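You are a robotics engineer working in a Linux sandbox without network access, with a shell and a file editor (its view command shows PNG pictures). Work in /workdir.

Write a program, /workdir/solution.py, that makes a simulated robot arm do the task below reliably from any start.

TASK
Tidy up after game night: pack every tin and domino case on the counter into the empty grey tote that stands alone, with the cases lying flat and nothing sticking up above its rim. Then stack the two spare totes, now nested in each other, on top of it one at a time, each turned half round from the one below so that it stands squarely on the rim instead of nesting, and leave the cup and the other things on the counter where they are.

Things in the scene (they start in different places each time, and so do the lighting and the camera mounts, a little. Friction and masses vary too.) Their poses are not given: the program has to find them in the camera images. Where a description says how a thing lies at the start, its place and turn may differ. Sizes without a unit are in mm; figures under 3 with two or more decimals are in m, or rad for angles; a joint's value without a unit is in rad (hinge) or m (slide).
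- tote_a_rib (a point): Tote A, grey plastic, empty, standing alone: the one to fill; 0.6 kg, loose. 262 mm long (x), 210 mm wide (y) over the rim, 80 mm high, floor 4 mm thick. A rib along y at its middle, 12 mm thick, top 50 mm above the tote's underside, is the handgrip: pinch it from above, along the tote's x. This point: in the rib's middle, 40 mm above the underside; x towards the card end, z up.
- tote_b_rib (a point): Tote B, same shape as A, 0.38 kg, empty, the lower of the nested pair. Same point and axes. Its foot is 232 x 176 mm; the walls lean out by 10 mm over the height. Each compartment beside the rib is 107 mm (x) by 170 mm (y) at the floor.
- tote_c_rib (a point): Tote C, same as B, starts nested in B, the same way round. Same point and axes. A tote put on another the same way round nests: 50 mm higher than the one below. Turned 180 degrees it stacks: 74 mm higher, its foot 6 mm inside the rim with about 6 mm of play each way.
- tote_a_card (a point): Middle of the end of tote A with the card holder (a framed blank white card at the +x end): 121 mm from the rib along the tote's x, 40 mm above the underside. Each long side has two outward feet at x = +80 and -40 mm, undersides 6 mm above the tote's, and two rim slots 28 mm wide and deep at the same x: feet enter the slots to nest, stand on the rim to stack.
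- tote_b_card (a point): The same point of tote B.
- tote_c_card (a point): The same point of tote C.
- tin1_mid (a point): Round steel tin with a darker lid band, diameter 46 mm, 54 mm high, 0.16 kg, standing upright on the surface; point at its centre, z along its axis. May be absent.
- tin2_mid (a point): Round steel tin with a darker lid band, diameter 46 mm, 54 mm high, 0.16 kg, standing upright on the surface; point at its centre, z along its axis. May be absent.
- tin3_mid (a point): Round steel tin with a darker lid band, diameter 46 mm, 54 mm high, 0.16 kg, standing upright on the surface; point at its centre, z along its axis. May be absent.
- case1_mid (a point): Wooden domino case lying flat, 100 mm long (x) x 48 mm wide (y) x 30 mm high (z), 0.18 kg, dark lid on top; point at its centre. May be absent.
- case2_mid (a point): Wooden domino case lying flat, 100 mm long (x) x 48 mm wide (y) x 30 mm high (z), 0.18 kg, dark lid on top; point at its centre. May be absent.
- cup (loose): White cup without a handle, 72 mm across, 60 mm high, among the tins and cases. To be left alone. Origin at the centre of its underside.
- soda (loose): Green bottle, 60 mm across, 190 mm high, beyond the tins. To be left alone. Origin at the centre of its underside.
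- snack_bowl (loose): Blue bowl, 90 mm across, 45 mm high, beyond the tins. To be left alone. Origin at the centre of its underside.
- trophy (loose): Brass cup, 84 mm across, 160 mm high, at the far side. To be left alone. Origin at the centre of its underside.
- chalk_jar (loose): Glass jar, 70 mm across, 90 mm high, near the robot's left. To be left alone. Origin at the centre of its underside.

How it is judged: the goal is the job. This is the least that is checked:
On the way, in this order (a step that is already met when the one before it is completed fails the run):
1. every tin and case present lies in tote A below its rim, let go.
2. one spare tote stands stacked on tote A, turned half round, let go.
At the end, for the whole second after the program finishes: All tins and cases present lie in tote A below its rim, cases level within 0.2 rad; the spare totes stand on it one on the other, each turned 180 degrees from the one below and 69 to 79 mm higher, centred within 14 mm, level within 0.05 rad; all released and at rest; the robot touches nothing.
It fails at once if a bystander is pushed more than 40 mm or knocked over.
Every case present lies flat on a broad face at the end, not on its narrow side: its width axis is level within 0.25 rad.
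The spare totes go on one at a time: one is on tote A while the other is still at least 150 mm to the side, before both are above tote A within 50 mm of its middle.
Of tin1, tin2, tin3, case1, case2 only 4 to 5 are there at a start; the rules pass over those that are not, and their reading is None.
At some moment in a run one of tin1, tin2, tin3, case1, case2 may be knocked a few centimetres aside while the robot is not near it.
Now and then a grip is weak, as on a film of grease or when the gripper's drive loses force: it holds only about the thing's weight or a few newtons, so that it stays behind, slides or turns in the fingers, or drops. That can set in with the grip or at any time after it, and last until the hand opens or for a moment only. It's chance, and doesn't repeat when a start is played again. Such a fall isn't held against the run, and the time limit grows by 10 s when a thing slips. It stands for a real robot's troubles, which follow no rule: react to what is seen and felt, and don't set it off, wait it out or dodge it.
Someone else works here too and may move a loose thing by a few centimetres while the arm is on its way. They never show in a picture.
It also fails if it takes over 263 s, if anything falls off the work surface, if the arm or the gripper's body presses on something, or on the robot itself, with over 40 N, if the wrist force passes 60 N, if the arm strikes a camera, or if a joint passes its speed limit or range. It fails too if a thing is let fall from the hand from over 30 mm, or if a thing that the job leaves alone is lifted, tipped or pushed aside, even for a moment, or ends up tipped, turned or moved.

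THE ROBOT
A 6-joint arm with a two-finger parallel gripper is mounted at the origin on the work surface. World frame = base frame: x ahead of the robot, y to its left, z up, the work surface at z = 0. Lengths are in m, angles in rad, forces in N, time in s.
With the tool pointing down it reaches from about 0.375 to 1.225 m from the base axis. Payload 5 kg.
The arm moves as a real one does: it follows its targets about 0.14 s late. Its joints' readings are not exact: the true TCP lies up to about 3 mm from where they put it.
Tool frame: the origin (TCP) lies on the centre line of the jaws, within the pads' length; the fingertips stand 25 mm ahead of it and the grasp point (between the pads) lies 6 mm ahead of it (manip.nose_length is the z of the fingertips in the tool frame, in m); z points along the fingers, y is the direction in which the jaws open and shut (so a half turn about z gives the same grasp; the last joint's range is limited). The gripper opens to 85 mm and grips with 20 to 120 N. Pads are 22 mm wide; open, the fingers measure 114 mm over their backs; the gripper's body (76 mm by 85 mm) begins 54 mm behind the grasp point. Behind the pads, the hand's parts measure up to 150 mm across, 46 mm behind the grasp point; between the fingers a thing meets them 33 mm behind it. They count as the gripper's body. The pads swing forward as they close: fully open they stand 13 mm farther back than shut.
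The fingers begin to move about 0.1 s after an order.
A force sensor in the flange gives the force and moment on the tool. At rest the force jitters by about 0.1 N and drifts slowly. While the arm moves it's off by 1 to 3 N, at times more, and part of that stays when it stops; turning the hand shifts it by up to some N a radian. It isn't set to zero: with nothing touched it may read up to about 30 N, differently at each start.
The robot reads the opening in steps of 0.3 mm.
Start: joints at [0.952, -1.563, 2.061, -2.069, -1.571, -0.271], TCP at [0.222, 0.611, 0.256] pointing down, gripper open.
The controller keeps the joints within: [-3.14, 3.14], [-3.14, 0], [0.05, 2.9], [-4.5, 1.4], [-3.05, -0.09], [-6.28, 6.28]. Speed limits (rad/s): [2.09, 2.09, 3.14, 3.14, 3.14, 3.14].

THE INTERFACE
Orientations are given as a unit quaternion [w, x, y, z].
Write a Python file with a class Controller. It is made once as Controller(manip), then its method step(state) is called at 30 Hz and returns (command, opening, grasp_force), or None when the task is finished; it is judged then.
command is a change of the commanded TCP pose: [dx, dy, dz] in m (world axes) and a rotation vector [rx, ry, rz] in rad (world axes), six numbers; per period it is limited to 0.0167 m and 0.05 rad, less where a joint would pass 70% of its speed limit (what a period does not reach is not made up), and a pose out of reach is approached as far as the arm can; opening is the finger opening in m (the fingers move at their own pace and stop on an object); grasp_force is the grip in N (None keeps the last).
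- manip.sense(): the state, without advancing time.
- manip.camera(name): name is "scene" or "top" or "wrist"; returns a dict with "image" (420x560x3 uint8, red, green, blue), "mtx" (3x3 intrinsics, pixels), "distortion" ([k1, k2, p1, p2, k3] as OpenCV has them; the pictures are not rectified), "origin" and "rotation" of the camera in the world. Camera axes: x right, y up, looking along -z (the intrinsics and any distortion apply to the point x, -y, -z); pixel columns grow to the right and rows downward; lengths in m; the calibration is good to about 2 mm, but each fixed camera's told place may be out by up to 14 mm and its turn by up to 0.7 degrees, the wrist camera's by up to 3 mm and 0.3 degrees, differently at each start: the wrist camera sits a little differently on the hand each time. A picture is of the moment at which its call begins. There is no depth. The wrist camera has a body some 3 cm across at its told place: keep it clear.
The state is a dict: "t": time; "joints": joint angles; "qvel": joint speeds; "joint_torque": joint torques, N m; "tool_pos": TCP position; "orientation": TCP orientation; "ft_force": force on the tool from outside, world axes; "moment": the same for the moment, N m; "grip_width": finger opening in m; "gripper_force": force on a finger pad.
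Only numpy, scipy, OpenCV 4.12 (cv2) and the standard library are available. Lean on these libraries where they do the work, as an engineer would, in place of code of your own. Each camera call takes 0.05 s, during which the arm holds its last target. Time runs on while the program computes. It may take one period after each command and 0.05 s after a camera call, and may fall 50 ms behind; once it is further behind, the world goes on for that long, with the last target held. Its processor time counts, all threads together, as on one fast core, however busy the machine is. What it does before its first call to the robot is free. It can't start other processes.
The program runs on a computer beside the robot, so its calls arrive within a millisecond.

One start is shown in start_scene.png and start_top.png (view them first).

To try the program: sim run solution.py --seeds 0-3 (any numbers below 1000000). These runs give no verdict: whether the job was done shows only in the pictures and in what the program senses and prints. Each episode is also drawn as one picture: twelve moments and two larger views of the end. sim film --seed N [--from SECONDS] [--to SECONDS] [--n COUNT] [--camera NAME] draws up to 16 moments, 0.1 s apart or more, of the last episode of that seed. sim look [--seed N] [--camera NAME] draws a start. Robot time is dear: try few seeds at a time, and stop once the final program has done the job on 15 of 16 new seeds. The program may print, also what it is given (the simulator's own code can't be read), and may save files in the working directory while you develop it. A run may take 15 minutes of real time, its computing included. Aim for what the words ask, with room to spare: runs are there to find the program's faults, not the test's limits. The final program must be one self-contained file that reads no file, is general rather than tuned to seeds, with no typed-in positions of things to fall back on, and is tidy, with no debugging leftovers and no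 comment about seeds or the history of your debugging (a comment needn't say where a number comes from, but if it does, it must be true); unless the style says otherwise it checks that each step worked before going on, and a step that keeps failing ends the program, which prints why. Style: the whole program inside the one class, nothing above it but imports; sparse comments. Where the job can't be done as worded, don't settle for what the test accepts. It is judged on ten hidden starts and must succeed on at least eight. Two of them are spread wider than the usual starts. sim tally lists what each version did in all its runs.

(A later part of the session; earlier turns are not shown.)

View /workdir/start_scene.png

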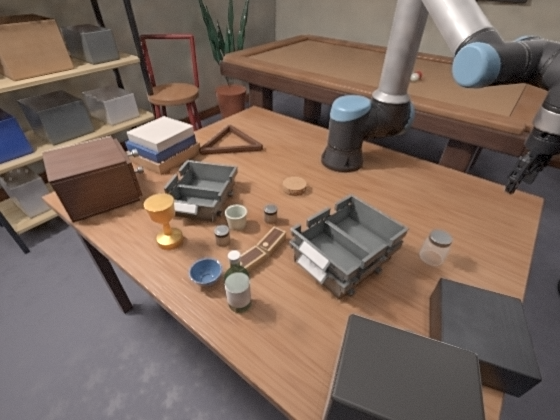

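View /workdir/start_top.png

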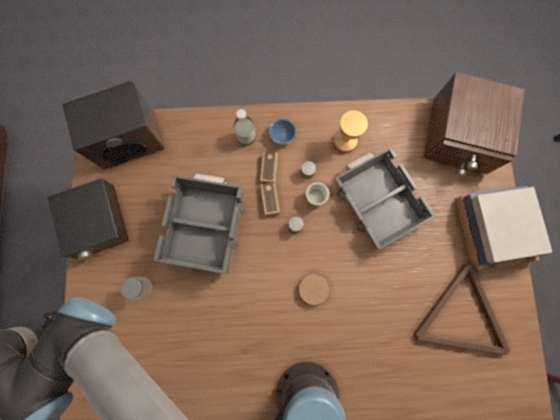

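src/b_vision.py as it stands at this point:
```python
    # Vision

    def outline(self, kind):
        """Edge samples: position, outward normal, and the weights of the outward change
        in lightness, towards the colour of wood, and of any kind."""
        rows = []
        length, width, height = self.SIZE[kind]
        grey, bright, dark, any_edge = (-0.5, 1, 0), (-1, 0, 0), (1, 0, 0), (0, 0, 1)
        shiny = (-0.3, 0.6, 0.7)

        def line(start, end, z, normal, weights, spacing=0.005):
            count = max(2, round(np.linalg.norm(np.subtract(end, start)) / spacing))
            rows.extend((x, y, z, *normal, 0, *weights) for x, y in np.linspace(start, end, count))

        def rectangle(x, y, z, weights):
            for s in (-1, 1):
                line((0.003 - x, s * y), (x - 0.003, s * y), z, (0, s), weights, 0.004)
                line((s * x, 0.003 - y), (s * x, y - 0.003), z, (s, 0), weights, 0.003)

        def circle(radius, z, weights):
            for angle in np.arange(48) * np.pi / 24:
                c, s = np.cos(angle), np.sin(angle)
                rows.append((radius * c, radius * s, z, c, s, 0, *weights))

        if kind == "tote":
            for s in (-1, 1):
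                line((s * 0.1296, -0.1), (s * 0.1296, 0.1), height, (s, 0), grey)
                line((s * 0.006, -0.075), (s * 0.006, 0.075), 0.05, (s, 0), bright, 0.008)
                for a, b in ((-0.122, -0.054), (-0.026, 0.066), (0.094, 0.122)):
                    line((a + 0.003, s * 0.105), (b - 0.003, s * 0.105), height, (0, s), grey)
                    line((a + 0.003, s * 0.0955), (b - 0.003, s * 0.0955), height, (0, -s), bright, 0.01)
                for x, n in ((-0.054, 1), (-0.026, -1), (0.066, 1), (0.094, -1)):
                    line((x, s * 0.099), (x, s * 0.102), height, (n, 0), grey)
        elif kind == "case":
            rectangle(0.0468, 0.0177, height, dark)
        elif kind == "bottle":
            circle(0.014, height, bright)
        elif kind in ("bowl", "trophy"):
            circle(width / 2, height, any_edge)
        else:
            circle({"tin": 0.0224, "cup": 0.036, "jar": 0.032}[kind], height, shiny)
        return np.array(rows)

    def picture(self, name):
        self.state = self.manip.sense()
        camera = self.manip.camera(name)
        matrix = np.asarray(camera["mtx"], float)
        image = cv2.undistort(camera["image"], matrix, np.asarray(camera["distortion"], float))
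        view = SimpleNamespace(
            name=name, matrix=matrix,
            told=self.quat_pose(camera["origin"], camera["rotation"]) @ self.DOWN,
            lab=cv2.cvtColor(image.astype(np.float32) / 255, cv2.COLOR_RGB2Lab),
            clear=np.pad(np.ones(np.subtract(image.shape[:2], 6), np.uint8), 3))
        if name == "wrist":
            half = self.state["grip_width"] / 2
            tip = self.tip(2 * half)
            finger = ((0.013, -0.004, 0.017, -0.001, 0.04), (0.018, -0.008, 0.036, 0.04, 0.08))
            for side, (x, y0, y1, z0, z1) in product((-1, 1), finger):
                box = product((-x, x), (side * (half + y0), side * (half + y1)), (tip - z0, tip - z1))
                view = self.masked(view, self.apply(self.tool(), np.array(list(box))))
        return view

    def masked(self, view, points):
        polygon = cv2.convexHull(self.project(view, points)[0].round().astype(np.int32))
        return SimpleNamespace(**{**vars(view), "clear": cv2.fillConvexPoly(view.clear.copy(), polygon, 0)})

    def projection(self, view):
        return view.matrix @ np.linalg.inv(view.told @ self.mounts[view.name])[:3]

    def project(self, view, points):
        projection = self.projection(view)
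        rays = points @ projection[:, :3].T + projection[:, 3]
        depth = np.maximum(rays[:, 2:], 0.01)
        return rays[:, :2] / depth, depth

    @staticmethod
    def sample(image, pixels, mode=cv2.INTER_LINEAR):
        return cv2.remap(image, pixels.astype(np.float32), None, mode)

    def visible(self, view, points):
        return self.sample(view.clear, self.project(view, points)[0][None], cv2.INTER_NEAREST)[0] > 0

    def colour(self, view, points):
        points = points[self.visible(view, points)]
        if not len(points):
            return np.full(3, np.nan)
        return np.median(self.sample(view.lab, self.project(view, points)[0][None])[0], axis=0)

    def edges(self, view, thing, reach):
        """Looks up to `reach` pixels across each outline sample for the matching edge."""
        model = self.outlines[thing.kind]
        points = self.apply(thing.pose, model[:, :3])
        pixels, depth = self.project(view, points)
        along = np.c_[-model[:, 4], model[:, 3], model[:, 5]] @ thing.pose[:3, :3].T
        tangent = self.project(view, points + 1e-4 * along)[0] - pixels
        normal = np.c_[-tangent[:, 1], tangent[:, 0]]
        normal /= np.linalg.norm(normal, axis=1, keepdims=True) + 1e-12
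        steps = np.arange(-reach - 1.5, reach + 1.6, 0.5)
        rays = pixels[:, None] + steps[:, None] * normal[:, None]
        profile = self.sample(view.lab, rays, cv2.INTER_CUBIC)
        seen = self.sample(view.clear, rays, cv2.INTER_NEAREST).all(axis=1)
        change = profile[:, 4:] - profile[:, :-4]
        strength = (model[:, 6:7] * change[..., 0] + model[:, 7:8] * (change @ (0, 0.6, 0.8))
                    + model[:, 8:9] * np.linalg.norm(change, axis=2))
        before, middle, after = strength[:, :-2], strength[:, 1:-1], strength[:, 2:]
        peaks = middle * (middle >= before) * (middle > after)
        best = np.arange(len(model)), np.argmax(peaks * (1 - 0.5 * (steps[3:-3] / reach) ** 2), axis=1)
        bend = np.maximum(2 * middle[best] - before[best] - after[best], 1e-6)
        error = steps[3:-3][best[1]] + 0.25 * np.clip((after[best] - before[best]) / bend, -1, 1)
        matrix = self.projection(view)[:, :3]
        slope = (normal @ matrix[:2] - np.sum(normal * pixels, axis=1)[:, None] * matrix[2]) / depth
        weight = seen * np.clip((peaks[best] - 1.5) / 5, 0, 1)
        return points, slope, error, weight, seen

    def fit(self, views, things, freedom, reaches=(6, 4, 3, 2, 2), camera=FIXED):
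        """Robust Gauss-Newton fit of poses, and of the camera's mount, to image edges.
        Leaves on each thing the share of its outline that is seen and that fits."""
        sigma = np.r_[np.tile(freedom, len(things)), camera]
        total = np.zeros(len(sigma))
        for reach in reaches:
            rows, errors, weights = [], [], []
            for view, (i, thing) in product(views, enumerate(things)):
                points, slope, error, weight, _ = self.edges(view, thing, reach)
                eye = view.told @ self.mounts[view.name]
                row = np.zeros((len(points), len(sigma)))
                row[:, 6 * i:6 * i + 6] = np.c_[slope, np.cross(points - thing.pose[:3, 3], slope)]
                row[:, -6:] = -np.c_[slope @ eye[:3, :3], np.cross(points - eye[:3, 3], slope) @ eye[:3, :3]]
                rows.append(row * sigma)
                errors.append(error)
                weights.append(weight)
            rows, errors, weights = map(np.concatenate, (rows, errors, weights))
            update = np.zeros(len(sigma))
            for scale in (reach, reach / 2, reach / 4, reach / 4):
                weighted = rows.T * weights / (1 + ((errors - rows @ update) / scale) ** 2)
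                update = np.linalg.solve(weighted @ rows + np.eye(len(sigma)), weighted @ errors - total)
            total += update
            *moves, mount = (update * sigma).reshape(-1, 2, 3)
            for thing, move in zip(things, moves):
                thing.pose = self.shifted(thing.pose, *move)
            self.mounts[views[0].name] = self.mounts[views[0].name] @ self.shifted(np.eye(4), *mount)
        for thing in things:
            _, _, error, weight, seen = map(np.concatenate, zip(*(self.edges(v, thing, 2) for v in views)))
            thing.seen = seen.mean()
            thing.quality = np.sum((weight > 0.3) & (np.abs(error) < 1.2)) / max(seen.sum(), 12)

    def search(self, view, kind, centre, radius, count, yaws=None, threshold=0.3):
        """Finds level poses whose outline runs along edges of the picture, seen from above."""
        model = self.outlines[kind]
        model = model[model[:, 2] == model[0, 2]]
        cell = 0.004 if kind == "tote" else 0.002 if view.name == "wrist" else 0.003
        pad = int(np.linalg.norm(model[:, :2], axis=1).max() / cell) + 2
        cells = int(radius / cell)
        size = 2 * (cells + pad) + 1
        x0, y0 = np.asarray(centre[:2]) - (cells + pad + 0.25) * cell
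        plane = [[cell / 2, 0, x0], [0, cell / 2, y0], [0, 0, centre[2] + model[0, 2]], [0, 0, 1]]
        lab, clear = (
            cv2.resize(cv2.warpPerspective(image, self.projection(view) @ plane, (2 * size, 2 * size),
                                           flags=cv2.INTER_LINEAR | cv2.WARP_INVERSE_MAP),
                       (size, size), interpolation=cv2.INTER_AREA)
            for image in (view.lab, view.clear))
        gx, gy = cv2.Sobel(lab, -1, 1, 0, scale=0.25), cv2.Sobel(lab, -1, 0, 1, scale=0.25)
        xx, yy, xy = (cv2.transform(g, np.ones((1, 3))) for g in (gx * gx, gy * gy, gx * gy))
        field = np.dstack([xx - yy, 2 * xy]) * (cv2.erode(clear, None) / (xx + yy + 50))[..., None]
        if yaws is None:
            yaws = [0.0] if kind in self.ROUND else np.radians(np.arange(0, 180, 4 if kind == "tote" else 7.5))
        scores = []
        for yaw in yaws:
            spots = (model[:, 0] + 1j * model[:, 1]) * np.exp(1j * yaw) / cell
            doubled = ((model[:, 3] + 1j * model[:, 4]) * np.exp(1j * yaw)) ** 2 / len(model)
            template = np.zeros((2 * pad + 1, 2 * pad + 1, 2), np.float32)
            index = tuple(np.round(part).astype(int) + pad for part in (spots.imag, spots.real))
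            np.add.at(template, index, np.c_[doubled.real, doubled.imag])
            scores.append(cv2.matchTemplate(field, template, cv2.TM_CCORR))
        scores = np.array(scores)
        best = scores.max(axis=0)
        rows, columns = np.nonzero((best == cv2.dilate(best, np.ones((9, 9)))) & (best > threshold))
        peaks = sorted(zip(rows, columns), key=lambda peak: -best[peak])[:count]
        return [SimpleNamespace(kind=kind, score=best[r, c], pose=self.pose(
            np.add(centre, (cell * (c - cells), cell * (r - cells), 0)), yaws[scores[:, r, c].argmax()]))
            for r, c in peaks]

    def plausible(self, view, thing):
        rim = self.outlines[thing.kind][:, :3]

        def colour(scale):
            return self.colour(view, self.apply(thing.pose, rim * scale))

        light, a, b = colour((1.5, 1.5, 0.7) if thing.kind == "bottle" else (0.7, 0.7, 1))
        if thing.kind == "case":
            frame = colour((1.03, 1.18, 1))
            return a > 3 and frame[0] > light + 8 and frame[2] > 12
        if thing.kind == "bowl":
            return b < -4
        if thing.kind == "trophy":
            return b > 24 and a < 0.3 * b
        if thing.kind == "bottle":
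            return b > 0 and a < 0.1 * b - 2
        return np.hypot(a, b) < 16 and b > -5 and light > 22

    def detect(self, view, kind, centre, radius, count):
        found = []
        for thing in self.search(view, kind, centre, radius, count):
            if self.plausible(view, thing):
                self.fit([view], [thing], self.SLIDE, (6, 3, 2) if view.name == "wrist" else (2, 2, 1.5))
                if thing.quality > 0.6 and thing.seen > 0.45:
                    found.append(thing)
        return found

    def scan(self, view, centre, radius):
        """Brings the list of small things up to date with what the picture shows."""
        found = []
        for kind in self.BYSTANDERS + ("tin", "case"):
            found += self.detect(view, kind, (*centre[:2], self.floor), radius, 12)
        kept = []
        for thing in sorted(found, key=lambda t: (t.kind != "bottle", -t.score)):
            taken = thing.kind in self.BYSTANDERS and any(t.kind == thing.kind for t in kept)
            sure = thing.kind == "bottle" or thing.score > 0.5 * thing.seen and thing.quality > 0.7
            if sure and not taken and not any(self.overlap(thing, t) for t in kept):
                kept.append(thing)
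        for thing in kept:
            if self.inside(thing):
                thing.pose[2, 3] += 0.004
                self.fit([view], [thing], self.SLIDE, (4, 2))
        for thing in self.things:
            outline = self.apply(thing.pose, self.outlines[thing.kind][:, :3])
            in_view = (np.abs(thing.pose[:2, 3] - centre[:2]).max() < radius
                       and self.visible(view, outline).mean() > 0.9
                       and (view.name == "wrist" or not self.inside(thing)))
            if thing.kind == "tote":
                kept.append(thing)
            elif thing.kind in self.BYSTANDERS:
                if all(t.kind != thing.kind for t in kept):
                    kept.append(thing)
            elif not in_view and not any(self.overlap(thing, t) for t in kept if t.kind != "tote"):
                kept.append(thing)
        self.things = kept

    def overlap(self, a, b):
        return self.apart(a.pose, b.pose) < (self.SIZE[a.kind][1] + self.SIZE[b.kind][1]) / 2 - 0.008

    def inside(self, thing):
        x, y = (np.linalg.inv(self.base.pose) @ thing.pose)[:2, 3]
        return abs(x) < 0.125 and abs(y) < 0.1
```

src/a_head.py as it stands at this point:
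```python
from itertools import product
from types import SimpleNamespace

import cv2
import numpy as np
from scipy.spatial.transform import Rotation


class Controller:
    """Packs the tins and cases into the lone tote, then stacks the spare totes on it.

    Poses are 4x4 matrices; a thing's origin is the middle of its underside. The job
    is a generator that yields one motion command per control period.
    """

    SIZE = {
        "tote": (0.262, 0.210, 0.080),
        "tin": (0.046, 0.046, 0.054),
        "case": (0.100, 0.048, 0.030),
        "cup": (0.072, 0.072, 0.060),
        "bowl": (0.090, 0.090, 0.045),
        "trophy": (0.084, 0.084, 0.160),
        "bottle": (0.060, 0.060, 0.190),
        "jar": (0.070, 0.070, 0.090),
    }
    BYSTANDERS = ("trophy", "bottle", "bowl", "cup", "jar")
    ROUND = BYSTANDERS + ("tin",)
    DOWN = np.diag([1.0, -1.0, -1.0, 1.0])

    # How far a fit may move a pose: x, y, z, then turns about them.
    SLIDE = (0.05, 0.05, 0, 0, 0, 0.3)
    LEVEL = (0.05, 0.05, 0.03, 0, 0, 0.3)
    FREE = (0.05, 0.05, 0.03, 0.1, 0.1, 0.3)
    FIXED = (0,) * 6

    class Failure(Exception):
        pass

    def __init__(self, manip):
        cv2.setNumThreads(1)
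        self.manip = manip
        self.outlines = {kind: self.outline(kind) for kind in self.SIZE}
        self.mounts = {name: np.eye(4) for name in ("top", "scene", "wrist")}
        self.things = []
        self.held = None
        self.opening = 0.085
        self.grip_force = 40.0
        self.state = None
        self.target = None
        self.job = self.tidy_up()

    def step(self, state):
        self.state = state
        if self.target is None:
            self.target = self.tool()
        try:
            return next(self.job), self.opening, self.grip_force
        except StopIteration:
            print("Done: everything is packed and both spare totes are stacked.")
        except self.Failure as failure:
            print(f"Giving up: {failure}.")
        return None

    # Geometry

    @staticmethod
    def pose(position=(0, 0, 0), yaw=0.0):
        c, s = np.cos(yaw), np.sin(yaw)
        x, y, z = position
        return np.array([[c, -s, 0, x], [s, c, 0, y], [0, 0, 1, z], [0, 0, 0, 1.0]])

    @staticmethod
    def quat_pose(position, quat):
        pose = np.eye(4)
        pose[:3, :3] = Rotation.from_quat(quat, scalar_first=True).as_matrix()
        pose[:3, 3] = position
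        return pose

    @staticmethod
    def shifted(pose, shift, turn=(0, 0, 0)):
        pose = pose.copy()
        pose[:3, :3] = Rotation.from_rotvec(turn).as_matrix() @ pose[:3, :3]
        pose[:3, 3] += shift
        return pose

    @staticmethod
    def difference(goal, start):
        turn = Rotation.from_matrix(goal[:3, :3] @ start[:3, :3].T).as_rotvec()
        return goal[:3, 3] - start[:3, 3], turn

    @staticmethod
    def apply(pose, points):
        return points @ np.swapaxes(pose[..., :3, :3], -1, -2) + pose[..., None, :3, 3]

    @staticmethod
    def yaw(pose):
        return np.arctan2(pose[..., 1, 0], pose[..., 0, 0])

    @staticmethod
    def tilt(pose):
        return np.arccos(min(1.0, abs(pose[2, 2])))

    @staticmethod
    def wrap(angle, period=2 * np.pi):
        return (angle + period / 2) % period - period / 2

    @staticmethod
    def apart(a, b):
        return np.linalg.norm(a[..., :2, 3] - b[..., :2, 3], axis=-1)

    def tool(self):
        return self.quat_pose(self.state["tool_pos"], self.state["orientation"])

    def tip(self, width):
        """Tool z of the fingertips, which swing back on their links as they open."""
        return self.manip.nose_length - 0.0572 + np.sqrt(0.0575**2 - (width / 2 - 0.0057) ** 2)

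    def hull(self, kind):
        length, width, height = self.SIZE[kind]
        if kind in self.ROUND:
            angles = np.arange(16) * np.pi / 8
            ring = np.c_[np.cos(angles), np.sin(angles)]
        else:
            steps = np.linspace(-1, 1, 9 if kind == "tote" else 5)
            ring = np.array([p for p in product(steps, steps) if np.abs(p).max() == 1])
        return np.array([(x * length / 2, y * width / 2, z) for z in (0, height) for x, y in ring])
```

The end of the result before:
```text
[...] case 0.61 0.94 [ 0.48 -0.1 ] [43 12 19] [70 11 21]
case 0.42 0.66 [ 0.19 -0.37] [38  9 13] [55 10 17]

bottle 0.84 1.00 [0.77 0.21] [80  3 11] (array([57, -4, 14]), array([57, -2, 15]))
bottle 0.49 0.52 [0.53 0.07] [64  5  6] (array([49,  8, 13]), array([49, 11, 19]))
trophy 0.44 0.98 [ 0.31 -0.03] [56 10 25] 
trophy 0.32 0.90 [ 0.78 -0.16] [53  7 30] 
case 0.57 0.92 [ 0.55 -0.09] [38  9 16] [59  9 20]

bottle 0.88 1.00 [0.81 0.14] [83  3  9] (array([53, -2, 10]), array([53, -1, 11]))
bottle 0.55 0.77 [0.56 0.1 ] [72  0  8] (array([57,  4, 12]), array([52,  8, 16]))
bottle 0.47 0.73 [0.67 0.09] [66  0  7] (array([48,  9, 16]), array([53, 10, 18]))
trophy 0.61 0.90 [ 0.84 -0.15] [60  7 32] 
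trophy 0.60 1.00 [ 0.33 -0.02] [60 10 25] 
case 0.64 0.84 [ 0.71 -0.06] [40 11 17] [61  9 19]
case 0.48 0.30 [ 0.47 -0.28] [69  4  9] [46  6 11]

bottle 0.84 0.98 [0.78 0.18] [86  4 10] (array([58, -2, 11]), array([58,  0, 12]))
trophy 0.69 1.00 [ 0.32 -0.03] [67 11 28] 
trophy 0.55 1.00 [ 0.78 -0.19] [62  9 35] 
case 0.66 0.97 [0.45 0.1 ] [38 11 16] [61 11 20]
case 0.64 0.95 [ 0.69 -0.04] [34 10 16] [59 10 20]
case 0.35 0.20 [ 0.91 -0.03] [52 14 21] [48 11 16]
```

```bash
cd /workdir; python3 - <<'E'
s=open('src/b_vision.py').read()
s=s[:s.index("    def plausible")]
s+='''    def plausible(self, view, thing):
        rim = self.outlines[thing.kind][:, :3]

        def colour(scale):
            return self.colour(view, self.apply(thing.pose, rim * scale))

        light, a, b = colour((0.6, 0.6, 1))
        if thing.kind == "case":
            frame = colour((1.03, 1.18, 1))
            return a > 3 and frame[0] > light + 8 and frame[2] > 12
        if thing.kind == "bowl":
            return b < -4
        if thing.kind == "trophy":
            return b > 25 and a < 0.3 * b
        if thing.kind == "bottle":
            shoulder = colour((1, 1, 0.7))
            return light > shoulder[0] + 10 and shoulder[2] > 3 and shoulder[1] < a - 2.5
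        return np.hypot(a, b) < 17 and b > -5 and light > 22

    def detect(self, view, kind, centre, radius):
        found = []
        for thing in self.search(view, kind, centre, radius, 10):
            self.fit([view], [thing], self.SLIDE, (6, 3, 2) if view.name == "wrist" else (2, 2, 1.5))
            needed = 0.2 if kind == "trophy" and view.name == "top" else 0.48
            if (thing.quality > 0.7 and thing.seen > 0.5 and thing.score > needed * thing.seen
                    and self.plausible(view, thing)):
                found.append(thing)
        return found

    def scan(self, view, centre, radius):
        """Brings the list of small things up to date with what the picture shows."""
        kinds = ("tin", "case") + (("cup", "bowl") if view.name == "wrist" else self.BYSTANDERS)
        found = [t for kind in kinds for t in self.detect(view, kind, (*centre[:2], self.floor), radius)]
        kept = [t for t in self.things if t.kind not in kinds]
        for thing in sorted(found, key=lambda t: (t.kind not in self.BYSTANDERS, -t.score)):
            if self.distinct(thing, kept):
                kept.append(thing)
                if self.inside(thing):
                    thing.pose[2, 3] += 0.004
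                    self.fit([view], [thing], self.SLIDE, (4, 2))
        for thing in self.things:
            outline = self.apply(thing.pose, self.outlines[thing.kind][:, :3])
            missed = (np.abs(thing.pose[:2, 3] - centre[:2]).max() < radius
                      and self.visible(view, outline).mean() > 0.9
                      and (not self.inside(thing) or self.apart(self.tool(), self.base.pose) < 0.05))
            if thing.kind in kinds and (thing.kind in self.BYSTANDERS or not missed) and self.distinct(thing, kept):
                kept.append(thing)
        self.things = kept

    def distinct(self, thing, others):
        return not any(
            other.kind == thing.kind and thing.kind in self.BYSTANDERS
            or self.apart(thing.pose, other.pose) < 0.42 * (self.SIZE[thing.kind][1] + self.SIZE[other.kind][1])
            for other in others if other.kind != "tote")

    def inside(self, thing):
        x, y = (np.linalg.inv(self.base.pose) @ thing.pose)[:2, 3]
        return abs(x) < 0.125 and abs(y) < 0.1

    def best_tote(self, views, guesses, freedom, reaches):
        """Fits each guess both ways round; the uneven rim slots tell the card end."""
        totes = [SimpleNamespace(kind="tote", pose=guess @ self.pose(yaw=yaw))
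                 for guess in guesses for yaw in (0, np.pi)]
        for tote in totes:
            self.fit(views, [tote], freedom, reaches)
        return max(totes, key=lambda t: t.quality * min(1, t.seen / 0.6))

    def relocate(self, tote, pose):
        """Moves a tote in the world model; the pile and its contents go as one."""
        change = pose @ np.linalg.inv(tote.pose)
        if self.pile and tote is self.pile[-1]:
            for thing in [t for t in self.things if self.inside(t)]:
                thing.pose = change @ thing.pose
        tote.pose = pose

'''
s=s.replace("threshold=0.3","threshold=0.2")
open('src/b_vision.py','w').write(s)
s=open('src/a_head.py').read()
s=s.replace('''        self.held = None
''','''        self.base = None
        self.pile = []
        self.floor = 0.0
        self.case_side = 1
        self.held = None
        self.home = None
''').replace("self.target = self.tool()","self.target = self.home = self.tool()")
s=s.replace('''        pass
''','''        """The job cannot go on."""

    class Setback(Exception):
        """A step went wrong and can be tried again."""
''')
s=s.replace('''1.0])

    # How''','''1.0])
    HIGH = 0.24
    WORKSPACE = np.array([0.6, 0.0, 0.0])

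    # How''')
open('src/a_head.py','w').write(s)
E
cat > src/c_plan.py <<'E'
    # Planning

    def hand(self, width):
        """Points on the fingers, their links, the body and the camera, in the tool frame."""
        half, tip = width / 2, self.tip(width)
        sections = [(0.011, half, tip), (0.011, half + 0.007, tip), (0.011, half + 0.0145, tip - 0.004),
                    (0.011, half + 0.016, tip - 0.028), (0.014, half + 0.025, tip - 0.038),
                    (0.014, half + 0.032, tip - 0.047), (0.018, half + 0.034, tip - 0.068),
                    (0.018, 0.068, -0.068), (0.038, 0.02, -0.048), (0.038, 0.0425, -0.048),
                    (0.045, 0.045, -0.12)]
        points = [(sx * x, sy * y, z) for x, y, z in sections for sx in (-1, 0, 1) for sy in (-1, 1)]
        return np.r_[points, self.lens + [(x, y, 0.02) for x, y in product((-0.02, 0.02), repeat=2)]]

    def gap(self, points, thing):
        """Distance of points from a thing that is taken as solid below its top."""
        local = (points - thing.pose[:3, 3]) @ thing.pose[:3, :3]
        x, y, z = np.abs(local[..., 0]), np.abs(local[..., 1]), local[..., 2]
        length, width, height = self.SIZE[thing.kind]

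        def join(a, b):
            return np.where((a > 0) & (b > 0), np.sqrt(a * a + b * b), np.maximum(a, b))

        if thing.kind in self.ROUND:
            return join(np.sqrt(x * x + y * y) - width / 2, z - height)
        outside = join(x - length / 2, y - width / 2)
        if thing.kind != "tote":
            return join(outside, z - height)
        lean = np.clip(z - 0.004, 0, height) / 8
        within = np.minimum(0.113 + lean - x, np.where(z < 0.054, 0.085 + lean, 0.0955) - y)
        rib = join(join(x - 0.006, y - 0.09), z - 0.05)
        card = join(join(np.abs(local[..., 0] - 0.145) - 0.015, y - 0.052), z - 0.065)
        return np.minimum.reduce([join(np.maximum(outside, within), z - height), rib, card])

    def clearance(self, poses, points, things):
        points = self.apply(poses, points)
        room = np.full(len(poses), 1.0)
        for thing in things:
            near = self.apart(poses, thing.pose) < 0.2 + 0.7 * self.SIZE[thing.kind][0]
            room[near] = np.minimum(room[near], self.gap(points[near], thing).min(axis=1))
        return room

    def others(self, *left_out):
        return [t for t in self.things if all(t is not other for other in left_out)]

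    def plan_grasp(self, item):
        """Returns the roomiest tool pose, the opening for it and its clearance."""
        _, width, height = self.SIZE[item.kind]
        turns = np.arange(24) * np.pi / 12 if item.kind == "tin" else (0, np.pi)
        offsets = np.linspace(-0.025, 0.025, 11) if item.kind == "case" else (0,)
        z = height - 0.02 + self.tip(width)
        options = []
        for spare in (0.024, 0.016, 0.01):
            choices = np.array(list(product(offsets, (-0.002, 0, 0.002), turns)))
            poses = np.array([item.pose @ self.pose((x, y, z), turn) @ self.DOWN for x, y, turn in choices])
            room = self.clearance(poses, self.hand(width + spare), self.others(item))
            merit = (np.minimum(room, 0.016) + 0.2 * spare - np.abs(choices[:, :2]) @ (0.12, 0.7)
                     - 0.0005 * np.abs(self.yaw(poses)))
            best = merit.argmax()
            options.append((merit[best], poses[best], width + spare, room[best]))
        return max(options, key=lambda option: option[0])[1:]

    def slots(self, kind):
        """Cases go side by side in one compartment, tins in a row in the other."""
        if kind == "case":
            return np.array([(self.case_side * 0.06, y) for y in (-0.033, 0.033)])
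        return np.array([(-self.case_side * 0.055, y) for y in (-0.054, 0.054, 0)])

    def plan_spot(self, item, in_hand):
        """Returns the item's pose and the tool's in the tote's frame, and the clearance."""
        slots = self.slots(item.kind)
        others = self.others(item)
        width = self.SIZE[item.kind][1]
        nudges = np.array(list(product((-0.002, 0, 0.002), (-0.004, -0.002, -0.001, 0, 0.001, 0.002, 0.004))))
        usual = (slots[:, None] + nudges).reshape(-1, 2)
        anywhere = np.array([(s * x, y) for s in (-1, 1) for x in np.arange(0.036, 0.085, 0.006)
                             for y in np.arange(-0.057, 0.058, 0.003)])
        for places, count in ((usual, 4), (anywhere, 4 if item.kind == "case" else 8)):
            spots = np.array([self.pose((x, y, 0.004), k * 2 * np.pi / count)
                              for x, y in places for k in range(count)])
            tools = spots @ np.linalg.inv(in_hand)
            room = self.clearance(self.base.pose @ spots, self.hull(item.kind), others)
            hand_room = self.clearance(self.base.pose @ tools, self.hand(width + 0.002), others)
            astray = np.linalg.norm(spots[:, None, :2, 3] - slots, axis=2).min(axis=1)
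            outward = np.sum(tools[:, :2, 0] * spots[:, :2, 3], axis=1)
            least = np.minimum(room, hand_room)
            merit = (20 * np.minimum(least, 0.002) + np.minimum(room, 0.006) + np.minimum(hand_room, 0.006)
                     - 0.2 * astray - 0.01 * outward)
            best = merit.argmax()
            if least[best] > 0.0005:
                break
        return spots[best], least[best]

    def plan_route(self, goal, lowest):
        """Finds a low, clear path for the load that avoids passing over bystanders."""
        start = self.target
        load = self.apply(self.held.in_hand, self.hull(self.held.kind))
        points = np.r_[load, self.hand(self.held.width)]
        shadow = self.apply(self.held.in_hand, np.r_[self.hull(self.held.kind), self.hull(self.held.kind) / 2])
        shadow[:, 2] = 0.5
        bystanders = [t for t in self.things if t.kind in self.BYSTANDERS]
        turn = self.turn_to(goal)
        share = np.linspace(0, 1, 25)
        turned = np.clip((share - 0.2) / 0.6, 0, 1) if self.held.kind == "tote" else share
        step = goal[:3, 3] - start[:3, 3]
        aside = np.array([-step[1], step[0], 0]) / max(np.hypot(*step[:2]), 0.2)
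        straight = np.array([self.shifted(start, u * step, (0, 0, v * turn)) for u, v in zip(share, turned)])
        routes = []
        for bulge, rise in product(np.linspace(-0.15, 0.15, 11), (0, 0.03, 0.06, 0.12)):
            path = straight.copy()
            path[:, :3, 3] += np.outer(np.sin(np.pi * share) * bulge, aside)
            path[:, 2, 3] = lowest + rise
            tight = 0.018 - min(0.018, self.clearance(path, points, self.things).min())
            over = np.mean(self.clearance(path, shadow, bystanders) < 0.025)
            cramped = max(0, 0.4 - np.hypot(*path[1:-1, :2, 3].T).min())
            routes.append((100 * (tight + cramped) + over + abs(bulge) + 3 * rise, path))
        return min(routes, key=lambda route: route[0])[1]

    def turn_to(self, goal):
        """The turn about the vertical to a goal that keeps the last joint well in range."""
        turn = self.wrap(self.yaw(goal) - self.yaw(self.target))
        swing = np.arctan2(goal[1, 3], goal[0, 3]) - np.arctan2(self.target[1, 3], self.target[0, 3])
        joint = self.state["joints"][5] + swing - turn
        return turn + 2 * np.pi * np.sign(joint) if abs(joint) > (5.6 if self.held else 4.2) else turn

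    # Motion

    def command(self, pose):
        shift, turn = self.difference(pose, self.target)
        shift *= 0.016 / max(np.linalg.norm(shift), 0.016)
        turn *= 0.049 / max(np.linalg.norm(turn), 0.049)
        self.target = self.shifted(self.target, shift, turn)
        yield np.r_[shift, turn]
        if self.held and self.state["grip_width"] < self.held.width - 0.008:
            kind, self.held = self.held.kind, None
            raise self.Setback(f"the {kind} slipped out of the fingers")

    def wait(self, seconds):
        for _ in range(round(seconds * 30)):
            yield from self.command(self.target)

    def settle(self):
        goal = self.target
        for _ in range(3):
            for _ in range(24):
                yield from self.command(goal)
                shift, turn = self.difference(goal, self.tool())
                if np.linalg.norm(shift) < 0.0003 and np.linalg.norm(turn) < 0.001:
                    return
            self.target = self.tool()
        if np.linalg.norm(shift) > 0.003:
            raise self.Setback("the arm does not reach its target")

    def follow(self, path, speed, spin=1.3, limit=None):
        """Runs through poses, easing in and out; stops and returns True on an upward push."""
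        path = [self.target, *path]
        legs = [self.difference(b, a) for a, b in zip(path, path[1:])]
        marks = np.cumsum([0] + [max(np.linalg.norm(s) / speed, np.linalg.norm(t) / spin, 1e-6) for s, t in legs])
        pace = np.convolve(np.ones(int(marks[-1] * 30) + 1), np.hanning(17 if speed > 0.05 else 7))
        rest = self.state["ft_force"][2]
        for at in np.interp(np.cumsum(pace) / pace.sum() * marks[-1], marks, np.arange(len(marks))):
            i = min(int(at), len(legs) - 1)
            yield from self.command(self.shifted(path[i], legs[i][0] * (at - i), legs[i][1] * (at - i)))
            if limit and self.state["ft_force"][2] - rest > limit:
                touch = self.tool()
                yield from self.command(self.shifted(touch, touch[:3, 3] - self.target[:3, 3]))
                yield from self.command(touch)
                return True
        return False

    def move(self, goal, speed=0.25):
        yield from self.follow([goal], speed)
        yield from self.settle()

    def at_height(self, pose, z):
        return self.shifted(pose, (0, 0, z - pose[2, 3]))

    def travel(self, goal):
        """Takes the empty hand up, across above everything, and down to the goal."""
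        height = max(self.HIGH, min(goal[2, 3], self.target[2, 3]), *(t.pose[2, 3] + 0.14 for t in self.things))
        start, end = (self.at_height(p, max(height, p[2, 3])) for p in (self.target, goal))
        turn = self.turn_to(goal)
        path = [self.shifted(start, u * (end - start)[:3, 3], (0, 0, u * turn)) for u in np.linspace(0, 1, 12)]
        for pose in path[1:-1]:
            pose[:2, 3] *= max(1, 0.42 / np.hypot(*pose[:2, 3]))
        yield from self.follow(path + [end, goal], 0.35)
        yield from self.settle()

    def carry(self, goal):
        path = self.plan_route(goal, goal[2, 3])
        if abs(path[0, 2, 3] - self.target[2, 3]) > 0.01:
            yield from self.follow(path[:1], 0.15)
        yield from self.follow([*path, goal], 0.2, spin=1.0 if self.held.kind == "tote" else 1.3)
        yield from self.settle()

    def lower(self, goal, speed, limit=6.0):
        """Goes down to the goal; returns True if something stops the hand twice in one place."""
        last = np.inf
        for _ in range(5):
            if not (yield from self.follow([goal], speed, limit=limit)):
                yield from self.wait(0.2)
                return False
            if last - self.target[2, 3] < 0.0015:
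                break
            last = self.target[2, 3]
            yield from self.follow([self.shifted(self.target, (0, 0, 0.002))], 0.03)
            yield from self.wait(0.25)
            speed = min(speed, 0.02)
        return True

    def fingers(self, opening):
        self.opening = opening
        yield from self.wait(0.2)
        for _ in range(12):
            width = self.state["grip_width"]
            yield from self.wait(0.1)
            if abs(self.state["grip_width"] - width) < 0.0004:
                return

E
cat > src/d_job.py <<'E'
    # Looking around

    def above(self, pose, height):
        """The nearer of the two tool poses over a tote that have the jaws across its rib."""
        yaw = self.yaw(self.target)
        yaw += self.wrap(self.yaw(pose) + np.pi / 2 - yaw, np.pi)
        return self.pose(pose[:3, 3] + (0, 0, height), yaw) @ self.DOWN

    def inspect(self, tote, freedom=LEVEL):
        yield from self.travel(self.above(tote.pose, 0.35))
        if self.opening < 0.085:
            yield from self.fingers(0.085)
        view = self.picture("wrist")
        guesses = [t.pose for t in self.search(view, "tote", tote.pose[:3, 3], 0.09, 2)]
        found = self.best_tote([view], guesses + [tote.pose], freedom, (12, 8, 5, 3, 2, 2))
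        if found.quality < 0.55:
            raise self.Setback("a tote cannot be made out")
        self.relocate(tote, found.pose)
        return view

    def find_totes(self, view):
        found = []
        for tote in self.search(view, "tote", self.WORKSPACE + (0, 0, 0.025), 0.55, 6):
            tote = self.best_tote([view], [tote.pose], self.LEVEL, (4, 3, 2, 2))
            if tote.quality > 0.58 and all(self.apart(tote.pose, t.pose) > 0.1 for t in found):
                found.append(tote)
        return found

    def calibrate_wrist(self, tote, view):
        """Views of one tote from three sides give the error of the camera's mount."""
        views = [view]
        quarter = np.copysign(np.pi / 2, self.state["joints"][5])
        for drop in (0.08, 0.02):
            yield from self.move(self.shifted(self.target, (0, 0, -drop), (0, 0, quarter)))
            views.append(self.picture("wrist"))
        self.fit(views, [tote], self.LEVEL, (14, 10, 8, 6, 4, 3, 2, 2), (0.002, 0.002, 0.0005) + (0.003,) * 3)
        if tote.quality < 0.68 or np.linalg.norm(self.mounts["wrist"][:3, 3]) > 0.008:
            raise self.Setback("the wrist camera's views of a tote disagree")

    def survey(self):
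        self.mounts = {name: np.eye(4) for name in self.mounts}
        self.things, self.pile = [], []
        if self.apart(self.target, self.home) > 0.01:
            yield from self.travel(self.home)
        self.lens = (np.linalg.inv(self.tool()) @ self.picture("wrist").told)[:3, 3]
        totes = sorted(self.find_totes(self.picture("top"))[:2], key=lambda t: self.apart(t.pose, self.home))
        if len(totes) < 2:
            raise self.Setback("the lone tote and the nested pair are not both in sight")
        self.things = list(totes)
        view = yield from self.inspect(totes[1])
        yield from self.calibrate_wrist(totes[1], view)
        yield from self.inspect(totes[0])
        self.base, spare = sorted(totes, key=lambda t: t.pose[2, 3])
        if abs(spare.pose[2, 3] - self.base.pose[2, 3] - 0.05) > 0.012:
            raise self.Setback("the totes' heights do not fit a lone one and a nested pair")
        self.floor = self.base.pose[2, 3]
        yield from self.travel(self.home)
        for name in ("scene", "top"):
            view = self.picture(name)
            self.fit([view], totes, self.FIXED, (9, 7, 5, 4, 3, 2, 2), (0.008,) * 3 + (0.007,) * 3)
            if min(t.quality for t in totes) < 0.6:
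                raise self.Setback(f"the {name} camera disagrees with the wrist camera")
        self.pile = [self.base]
        self.case_side = np.sign(self.base.pose[:2, 0] @ (spare.pose - self.base.pose)[:2, 3]) or 1
        self.scan(view, self.WORKSPACE, 0.55)

    def watch_pile(self, names):
        """Follows the pile with the fixed cameras; returns True if it has been moved."""
        top = self.pile[-1]
        views = [self.without_hand(self.picture(name)) for name in names]
        turns = self.yaw(top.pose) + np.radians(np.arange(-24, 25, 4))
        totes = [SimpleNamespace(kind="tote", pose=top.pose)]
        totes += self.search(views[0], "tote", top.pose[:3, 3], 0.07, 3, turns, threshold=0.05)
        for tote in totes:
            self.fit(views, [tote], self.SLIDE, (3, 2, 2))
        best = max(totes, key=lambda t: t.quality)
        still = SimpleNamespace(kind="tote", pose=top.pose)
        self.fit(views, [still], self.FIXED, ())
        moved = best.quality > max(0.5, still.quality + 0.12) and best.seen > 0.2
        if moved:
            self.relocate(top, best.pose)
        return moved

    def without_hand(self, view):
        view = self.masked(view, self.apply(self.tool(), self.hand(self.state["grip_width"])))
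        wrist = np.array(list(product((-0.05, 0.05), (-0.05, 0.05), (-0.1, -0.35))))
        view = self.masked(view, self.apply(self.tool(), wrist))
        if self.held:
            view = self.masked(view, self.apply(self.tool() @ self.held.in_hand, self.hull(self.held.kind)))
        return view

    # Handling

    def grip(self, thing, width, force):
        self.grip_force = force
        opening = self.opening
        yield from self.fingers(0.0)
        if abs(self.state["grip_width"] - width) > 0.005:
            yield from self.fingers(opening)
            raise self.Setback(f"the fingers did not close on the {thing.kind}")
        in_hand = np.linalg.inv(self.tool()) @ thing.pose
        square = np.round(self.yaw(self.DOWN @ in_hand) / (np.pi / 2)) * np.pi / 2
        thing.in_hand = self.pose(in_hand[:3, 3] * (1, 0, 1)) @ self.DOWN @ self.pose(yaw=square)
        thing.width = self.state["grip_width"]
        self.held, self.things = thing, self.others(thing)

    def release(self, spare):
        thing, self.held = self.held, None
        thing.pose = self.tool() @ thing.in_hand
        self.things.append(thing)
        yield from self.fingers(thing.width + spare)
        yield from self.follow([self.target @ self.pose((0, 0, -0.05))], 0.1)

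    def check_hold(self):
        """Measures how the item sits in the fingers now; returns the picture without it."""
        view = self.picture("wrist")
        item = self.held
        item.pose = self.tool() @ item.in_hand
        self.fit([view], [item], self.FREE if item.kind == "case" else self.LEVEL[:3] + (0, 0, 0),
                 (20, 14, 8, 5, 3, 3))
        if item.quality > 0.35:
            item.in_hand = np.linalg.inv(self.tool()) @ item.pose
        return self.masked(view, self.apply(self.tool() @ item.in_hand, self.hull(item.kind) * 1.08))

    def nearest(self, item, within):
        same = [t for t in self.things if t.kind == item.kind and self.apart(t.pose, item.pose) < within]
        if not same:
            raise self.Setback(f"the {item.kind} is no longer where it was")
        return min(same, key=lambda t: self.apart(t.pose, item.pose))

    def pick(self, item):
        grasp, opening, room = self.plan_grasp(item)
        yield from self.travel(self.at_height(grasp @ self.pose((-0.02, 0, 0)), self.HIGH))
        if self.opening < 0.085:
            yield from self.fingers(0.085)
        for _ in range(4):
            self.scan(self.picture("wrist"), item.pose[:3, 3], 0.14)
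            item = self.nearest(item, 0.09)
            grasp, opening, room = self.plan_grasp(item)
            if room < 0.001:
                raise self.Setback(f"there is no room for the fingers beside the {item.kind}")
            ready = self.shifted(grasp, (0, 0, 0.07))
            shift, turn = self.difference(ready, self.target)
            if np.linalg.norm(shift) < 0.012 and np.linalg.norm(turn) < 0.3:
                break
            self.opening = opening
            yield from self.travel(ready)
        else:
            raise self.Setback(f"the {item.kind} keeps changing its place")
        self.opening = opening
        yield from self.move(self.shifted(grasp, (0, 0, 0.06)))
        yield from self.move(self.shifted(grasp, (0, 0, 0.03)), 0.1)
        if (yield from self.lower(grasp, 0.035)):
            raise self.Setback(f"the fingers met something beside the {item.kind}")
        yield from self.grip(item, self.SIZE[item.kind][1], 40.0)
        yield from self.move(self.shifted(grasp, (0, 0, self.floor + 0.102 - item.pose[2, 3])), 0.12)
        self.check_hold()

    def stow(self):
        item = self.held

        def over(spot, height, outward=0.0):
            offset = self.pose((np.copysign(outward, spot[0, 3]), 0, height))
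            return self.base.pose @ offset @ spot @ np.linalg.inv(item.in_hand)

        for _ in range(4):
            spot, room = self.plan_spot(item, item.in_hand)
            yield from self.carry(over(spot, 0.098))
            if not self.watch_pile(["scene"]):
                break
        view = self.check_hold()
        tote = SimpleNamespace(kind="tote", pose=self.base.pose)
        self.fit([view], [tote], (0.001, 0.001, 0, 0, 0, 0.005), (10, 6, 4, 3))
        if tote.quality > 0.5:
            self.relocate(self.base, tote.pose)
        lead = 0.0025 if item.kind == "case" else 0.0
        yield from self.move(over(spot, 0.085, lead))
        blocked = yield from self.lower(over(spot, 0.035, lead), 0.05)
        blocked = blocked or (yield from self.lower(over(spot, 0.005), 0.04))
        if not blocked:
            yield from self.follow([over(spot, -0.006)], 0.01, limit=4.0)
        yield from self.release(0.006)

    def packed(self, item):
        return self.inside(item)

    def items(self):
        return [t for t in self.things if t.kind != "tote" and t.kind not in self.BYSTANDERS]

    def pack_next(self):
        loose = [t for t in self.items() if not self.packed(t)]
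        if not loose:
            return False
        yield from self.pick(max(loose, key=lambda t: min(self.plan_grasp(t)[2], 0.012) + 0.001 * (t.kind == "case")))
        yield from self.stow()
        view = yield from self.inspect(self.base)
        self.scan(view, self.base.pose[:3, 3], 0.15)
        return True

    def stack_next(self):
        top = self.pile[-1]
        tote = max((t for t in self.others(*self.pile) if t.kind == "tote"), key=lambda t: t.pose[2, 3])
        yield from self.inspect(tote)
        nested = tote.pose[2, 3] > self.floor + 0.03
        self.opening = 0.045
        yield from self.move(self.above(tote.pose, 0.1))
        if (yield from self.lower(self.above(tote.pose, 0.045), 0.04)):
            raise self.Setback("the fingers met something beside the rib")
        yield from self.grip(tote, 0.012, 80.0)
        if nested:
            self.things.append(SimpleNamespace(kind="tote", pose=self.shifted(tote.pose, (0, 0, -0.05))))

        def over(height):
            return top.pose @ self.pose((0, 0, 0.074 + height), np.pi) @ np.linalg.inv(tote.in_hand)

        yield from self.move(self.at_height(self.target, over(0.035)[2, 3]), 0.1)
        self.watch_pile(["top", "scene"])
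        yield from self.carry(over(0.035))
        self.watch_pile(["scene"])
        yield from self.lower(over(0.012), 0.04)
        yield from self.lower(over(-0.006), 0.012, 8.0)
        yield from self.release(0.03)
        yield from self.inspect(tote, self.FREE)
        print(self.difference(tote.pose, top.pose @ self.pose((0, 0, 0.074), np.pi)))
        self.pile.append(tote)

    def tidy_up(self):
        yield from self.survey()
        while (yield from self.pack_next()):
            pass
        for _ in range(2):
            yield from self.stack_next()
E
cat > wrap.py <<'E'


import pickle, traceback, time
Base = Controller
np.set_printoptions(precision=4, suppress=True, linewidth=200)
class Rec:
    def __init__(s, m): s.m=m; s.nose_length=m.nose_length; s.pics=[]
    def sense(s): s.st=s.m.sense(); return s.st
    def camera(s,n):
        c=s.m.camera(n); s.pics.append((n,c,s.st,dict(s.c.mounts),[(t.kind,t.pose.copy()) for t in s.c.things],s.c.held and (s.c.held.kind,s.c.held.in_hand))); return c
def P(p): return '(%.1f %.1f %.1f y%.3f t%.3f)'%(*(p[:3,3]*1e3),Base.yaw(p),Base.tilt(p))
class Controller(Base):
    def __init__(s,m):
        r=Rec(m); r.c=s; s.trace=[]; s.lines=[]; Base.__init__(s,r)
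    def log(s,*a,show=False):
        l='%.1f #%d '%(s.state['t'],len(s.manip.pics)-1)+' '.join(map(str,a)); s.lines.append(l)
        if show: print(l)
    def step(s,st):
        s.trace.append(np.r_[st['t'],st['tool_pos'],st['ft_force'],st['moment'],st['grip_width'],st['gripper_force'],st['joints'][5]])
        try: r=Base.step(s,st)
        except Exception: print(traceback.format_exc()); r=None
        if st['t']>258: r=None
        if r is None or (np.linalg.norm(st['ft_force']-s.trace[0][4:7])>35 and not hasattr(s,'dumped')):
            s.dumped=1
            n='data/run_%06d'%int(abs(s.manip.pics[1][1]['origin'][0])*1e6); print(n)
            pickle.dump((s.manip.pics,np.array(s.trace)),open(n+'.pkl','wb')); open(n+'.log','w').write('\n'.join(s.lines)+'\n')
        return r
    def fit(s,views,things,*a,**k):
        import sys
        who=sys._getframe(1).f_code.co_name; b=[t.pose for t in things]
        Base.fit(s,views,things,*a,**k)
        if who not in('detect','scan','best_tote','odd_items','best_fit'):
            for t,p in zip(things,b):
                d=s.difference(t.pose,p); s.log(' fit',who,views[0].name,t.kind,(d[0]*1e3).round(1),d[1].round(3),'q%.2f s%.2f'%(t.quality,t.seen))
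            if len(a)>2: s.log(' mount',s.difference(s.mounts[views[0].name],np.eye(4)))
    def best_tote(s,v,*a):
        t=Base.best_tote(s,v,*a); s.log(' tote',v[0].name,P(t.pose),'q%.2f s%.2f'%(t.quality,t.seen)); return t
    def scan(s,v,*a,**k):
        old=list(s.things); Base.scan(s,v,*a,**k); s.log('scan',v.name,len(s.items()),*['%s%s %.2f/%.2f'%(t.kind,P(t.pose),t.score,t.quality) for t in s.things if all(t is not o for o in old)])
    def grip(s,t,*a):
        yield from Base.grip(s,t,*a); s.log('GRIP',t.kind,P(t.pose),'w %.1f f %.0f'%(t.width*1e3,s.state['gripper_force']),'room %.1f'%(1e3*s.clearance(s.target[None],s.hand(t.width+.01),s.things)[0]))
    def release(s,*a):
        s.log('RELEASE',s.held.kind,P(np.linalg.inv(s.pile[-1].pose)@s.tool()@s.held.in_hand)); yield from Base.release(s,*a)
    def follow(s,path,*a,**k):
        r=yield from Base.follow(s,path,*a,**k)
        if r: s.log(' touch %.1f short'%((s.target[2,3]-path[-1][2,3])*1e3))
        return r
    def relocate(s,t,p):
        if s.pile and s.apart(t.pose,p)>.004: s.log('tote moved',P(t.pose),P(p),show=True)
        Base.relocate(s,t,p)
E
cat > build.sh <<'E'
cat src/*.py > solution.py; cat solution.py wrap.py $1 > devrun.py
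E
sed -i 's/        self.home = None/        self.home = None\n        self.lens = None/' src/a_head.py
sh build.sh; time sim run devrun.py --seeds 2; cat data/run_*.log
```

```text
seed 2: ran (58.03 s, 1.88 s of it while the program computed)
  peaks (forces smoothed over 0.04 s; joint_speed as a share of its limit): {'wrist_N': 15.49, 'joint_speed': 0.43}; upsets: ['tin1 was moved 19 mm at 17.4 s', 'case2 knocked at 51.5 s']
  printed:
    Traceback (most recent call last):
      File "/workdir/devrun.py", line 864, in step
        try: r=Base.step(s,st)
               ~~~~~~~~~^^^^^^
      File "/workdir/devrun.py", line 68, in step
        return next(self.job), self.opening, self.grip_force
               ~~~~^^^^^^^^^^
      File "/workdir/devrun.py", line 841, in tidy_up
        while (yield from self.pack_next()):
               ^^^^^^^^^^^^^^^^^^^^^^^^^^^
      File "/workdir/devrun.py", line 806, in pack_next
        yield from self.pick(max(loose, key=lambda t: min(self.plan_grasp(t)[2], 0.012) + 0.001 * (t.kind == "case")))
      File "/workdir/devrun.py", line 750, in pick
        item = self.nearest(item, 0.09)
      File "/workdir/devrun.py", line 740, in nearest
        raise self.Setback(f"the {item.kind} is no longer where it was")
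    program.Controller.Setback: the tin is no longer where it was
    
    data/run_337893
seed 2 drawn, picture: /workdir/pics/film_14_2.png
1 run
0.1 #1  tote top (577.2 325.3 67.5 y-2.985 t0.000) q0.87 s1.00
0.1 #1  tote top (541.2 -255.4 17.3 y-0.398 t0.000) q0.86 s1.00
0.1 #1  tote top (507.3 -263.1 40.3 y-1.964 t0.000) q0.44 s1.00
0.1 #1  tote top (539.6 321.7 57.4 y0.156 t0.000) q0.52 s1.00
0.1 #1  tote top (551.8 347.7 43.1 y1.725 t0.000) q0.35 s1.00
0.1 #1  tote top (588.2 349.8 96.0 y1.734 t0.000) q0.42 s1.00
3.9 #2  tote wrist (530.0 -265.0 -3.4 y-0.388 t0.000) q0.89 s0.97
8.0 #4  fit calibrate_wrist wrist tote [ 0.9  3.6 -1. ] [ 0.  0. -0.] q0.86 s0.81
8.0 #4  mount (array([ 0.0004, -0.0026, -0.0001]), array([ 0.0026, -0.0019, -0.0007]))
10.4 #5  tote wrist (566.3 324.5 44.9 y-2.979 t0.000) q0.85 s1.00
13.3 #6  fit survey scene tote [0. 0. 0.] [0. 0. 0.] q0.97 s1.00
13.3 #6  fit survey scene tote [0. 0. 0.] [0. 0. 0.] q0.85 s1.00
13.3 #6  mount (array([ 0.0028, -0.0033,  0.0003]), array([ 0.0037, -0.0138,  0.0092]))
13.4 #7  fit survey top tote [0. 0. 0.] [0. 0. 0.] q0.90 s1.00
13.4 #7  fit survey top tote [0. 0. 0.] [0. 0. 0.] q0.80 s1.00
13.4 #7  mount (array([-0.0001,  0.0052,  0.0124]), array([-0.0082,  0.002 , -0.0033]))
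13.4 #7 scan top 5 jar(380.9 523.0 -4.4 y-0.000 t0.000) 0.92/1.00 bottle(834.1 120.5 -4.4 y-0.000 t0.000) 0.85/0.98 cup(739.2 -49.9 -4.4 y-0.000 t0.000) 0.79/0.96 bowl(861.5 -33.6 -4.4 y-0.000 t0.000) 0.76/0.98 trophy(773.8 -149.2 -4.4 y-0.000 t0.000) 0.58/1.00 tin(531.6 67.4 -4.4 y-0.000 t0.000) 0.77/1.00 tin(611.5 87.8 -4.4 y-0.000 t0.000) 0.72/1.00 case(481.4 -20.6 -4.4 y0.069 t0.000) 0.65/0.86 tin(701.3 55.4 -4.4 y0.000 t0.000) 0.65/0.96 case(585.9 1.4 -4.4 y0.271 t0.000) 0.64/0.98
16.6 #8 scan wrist 5 tin(531.3 68.9 -4.4 y-0.000 t0.000) 0.92/0.90 case(478.5 -20.7 -4.4 y0.078 t0.000) 0.77/1.00 case(575.5 -0.7 -4.4 y0.278 t0.000) 0.42/0.76
17.9 #9 scan wrist 5 tin(548.2 60.3 -4.4 y0.000 t0.000) 0.77/0.75 case(478.6 -20.1 -4.4 y0.077 t0.000) 0.77/0.84
21.3 #9 GRIP case (478.6 -20.1 -4.4 y0.077 t0.000) w 47.4 f 42 room 33.6
22.9 #10  fit check_hold wrist case [ 0.6 -0.4  3.3] [-0.015  0.008 -0.001] q1.00 s0.38
24.6 #11  fit watch_pile scene tote [0.7 1.8 0. ] [0.   0.   0.01] q0.73 s0.81
24.6 #11  fit watch_pile scene tote [ 0.8 -2.1  0. ] [0.    0.    0.009] q0.73 s0.81
24.6 #11  fit watch_pile scene tote [1.3 8.1 0. ] [ 0.     0.    -0.012] q0.40 s0.86
24.6 #11  fit watch_pile scene tote [-7.7  0.3  0. ] [ 0.     0.    -0.133] q0.17 s0.76
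24.6 #11  fit watch_pile scene tote [0. 0. 0.] [0. 0. 0.] q0.71 s0.81
24.7 #12  fit check_hold wrist case [ 0.2 -0.5 -0.4] [-0.013 -0.005  0.001] q1.00 s0.38
24.7 #12  fit stow wrist tote [1.1 0.4 0. ] [0.    0.    0.001] q0.80 s0.28
28.5 #12  touch 9.3 short
28.5 #12 RELEASE case (-59.5 30.8 7.2 y0.000 t0.001)
32.7 #13  tote wrist (530.9 -261.3 -4.6 y-0.388 t0.000) q0.91 s1.00
32.7 #13 scan wrist 5 case(486.8 -210.2 -0.4 y2.753 t0.000) 0.86/1.00
34.7 #14 scan wrist 5 tin(549.2 59.6 -4.4 y-0.000 t0.000) 0.94/0.92 case(584.2 0.8 -4.4 y0.278 t0.000) 0.91/1.00 tin(701.6 57.1 -4.4 y0.000 t0.000) 0.88/0.90 tin(611.5 88.2 -4.4 y-0.000 t0.000) 0.87/0.94
35.9 #15 scan wrist 5 tin(611.8 88.6 -4.4 y0.000 t0.000) 0.93/0.79 tin(701.6 57.7 -4.4 y-0.000 t0.000) 0.69/0.95 tin(549.1 60.1 -4.4 y0.000 t0.000) 0.64/0.87
39.3 #15 GRIP tin (611.8 88.6 -4.4 y0.000 t0.000) w 44.8 f 41 room 18.4
40.9 #16  fit check_hold wrist tin [1.  1.3 1.9] [0. 0. 0.] q0.96 s0.48
43.6 #17  fit watch_pile scene tote [0.6 1.5 0. ] [0.    0.    0.004] q0.77 s0.90
43.6 #17  fit watch_pile scene tote [-3.4 -2.4  0. ] [0.    0.    0.004] q0.77 s0.90
43.6 #17  fit watch_pile scene tote [0.6 7.6 0. ] [ 0.     0.    -0.028] q0.39 s0.94
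43.6 #17  fit watch_pile scene tote [7.6 5.7 0. ] [0.    0.    0.075] q0.22 s0.91
43.6 #17  fit watch_pile scene tote [0. 0. 0.] [0. 0. 0.] q0.74 s0.90
43.6 #18  fit check_hold wrist tin [-0.6  0.2  1.1] [0. 0. 0.] q0.95 s0.46
43.6 #18  fit stow wrist tote [0.3 0.2 0. ] [ 0.  0. -0.] q0.83 s0.38
47.5 #18  touch 9.1 short
47.5 #18 RELEASE tin (55.5 -0.2 7.0 y1.571 t0.001)
54.1 #19  tote wrist (530.7 -261.7 -4.8 y-0.389 t0.000) q0.84 s1.00
54.1 #19 scan wrist 5 case(487.0 -210.4 -0.4 y2.751 t0.000) 0.86/0.89 tin(583.8 -283.8 -0.4 y0.000 t0.000) 0.86/1.00
56.6 #20 scan wrist 4 cup(740.1 -49.1 -4.4 y0.000 t0.000) 0.93/1.00 case(567.8 19.4 -4.4 y0.299 t0.000) 0.87/1.00

real	0m49.760s
user	0m0.024s
sys	0m0.007s
```

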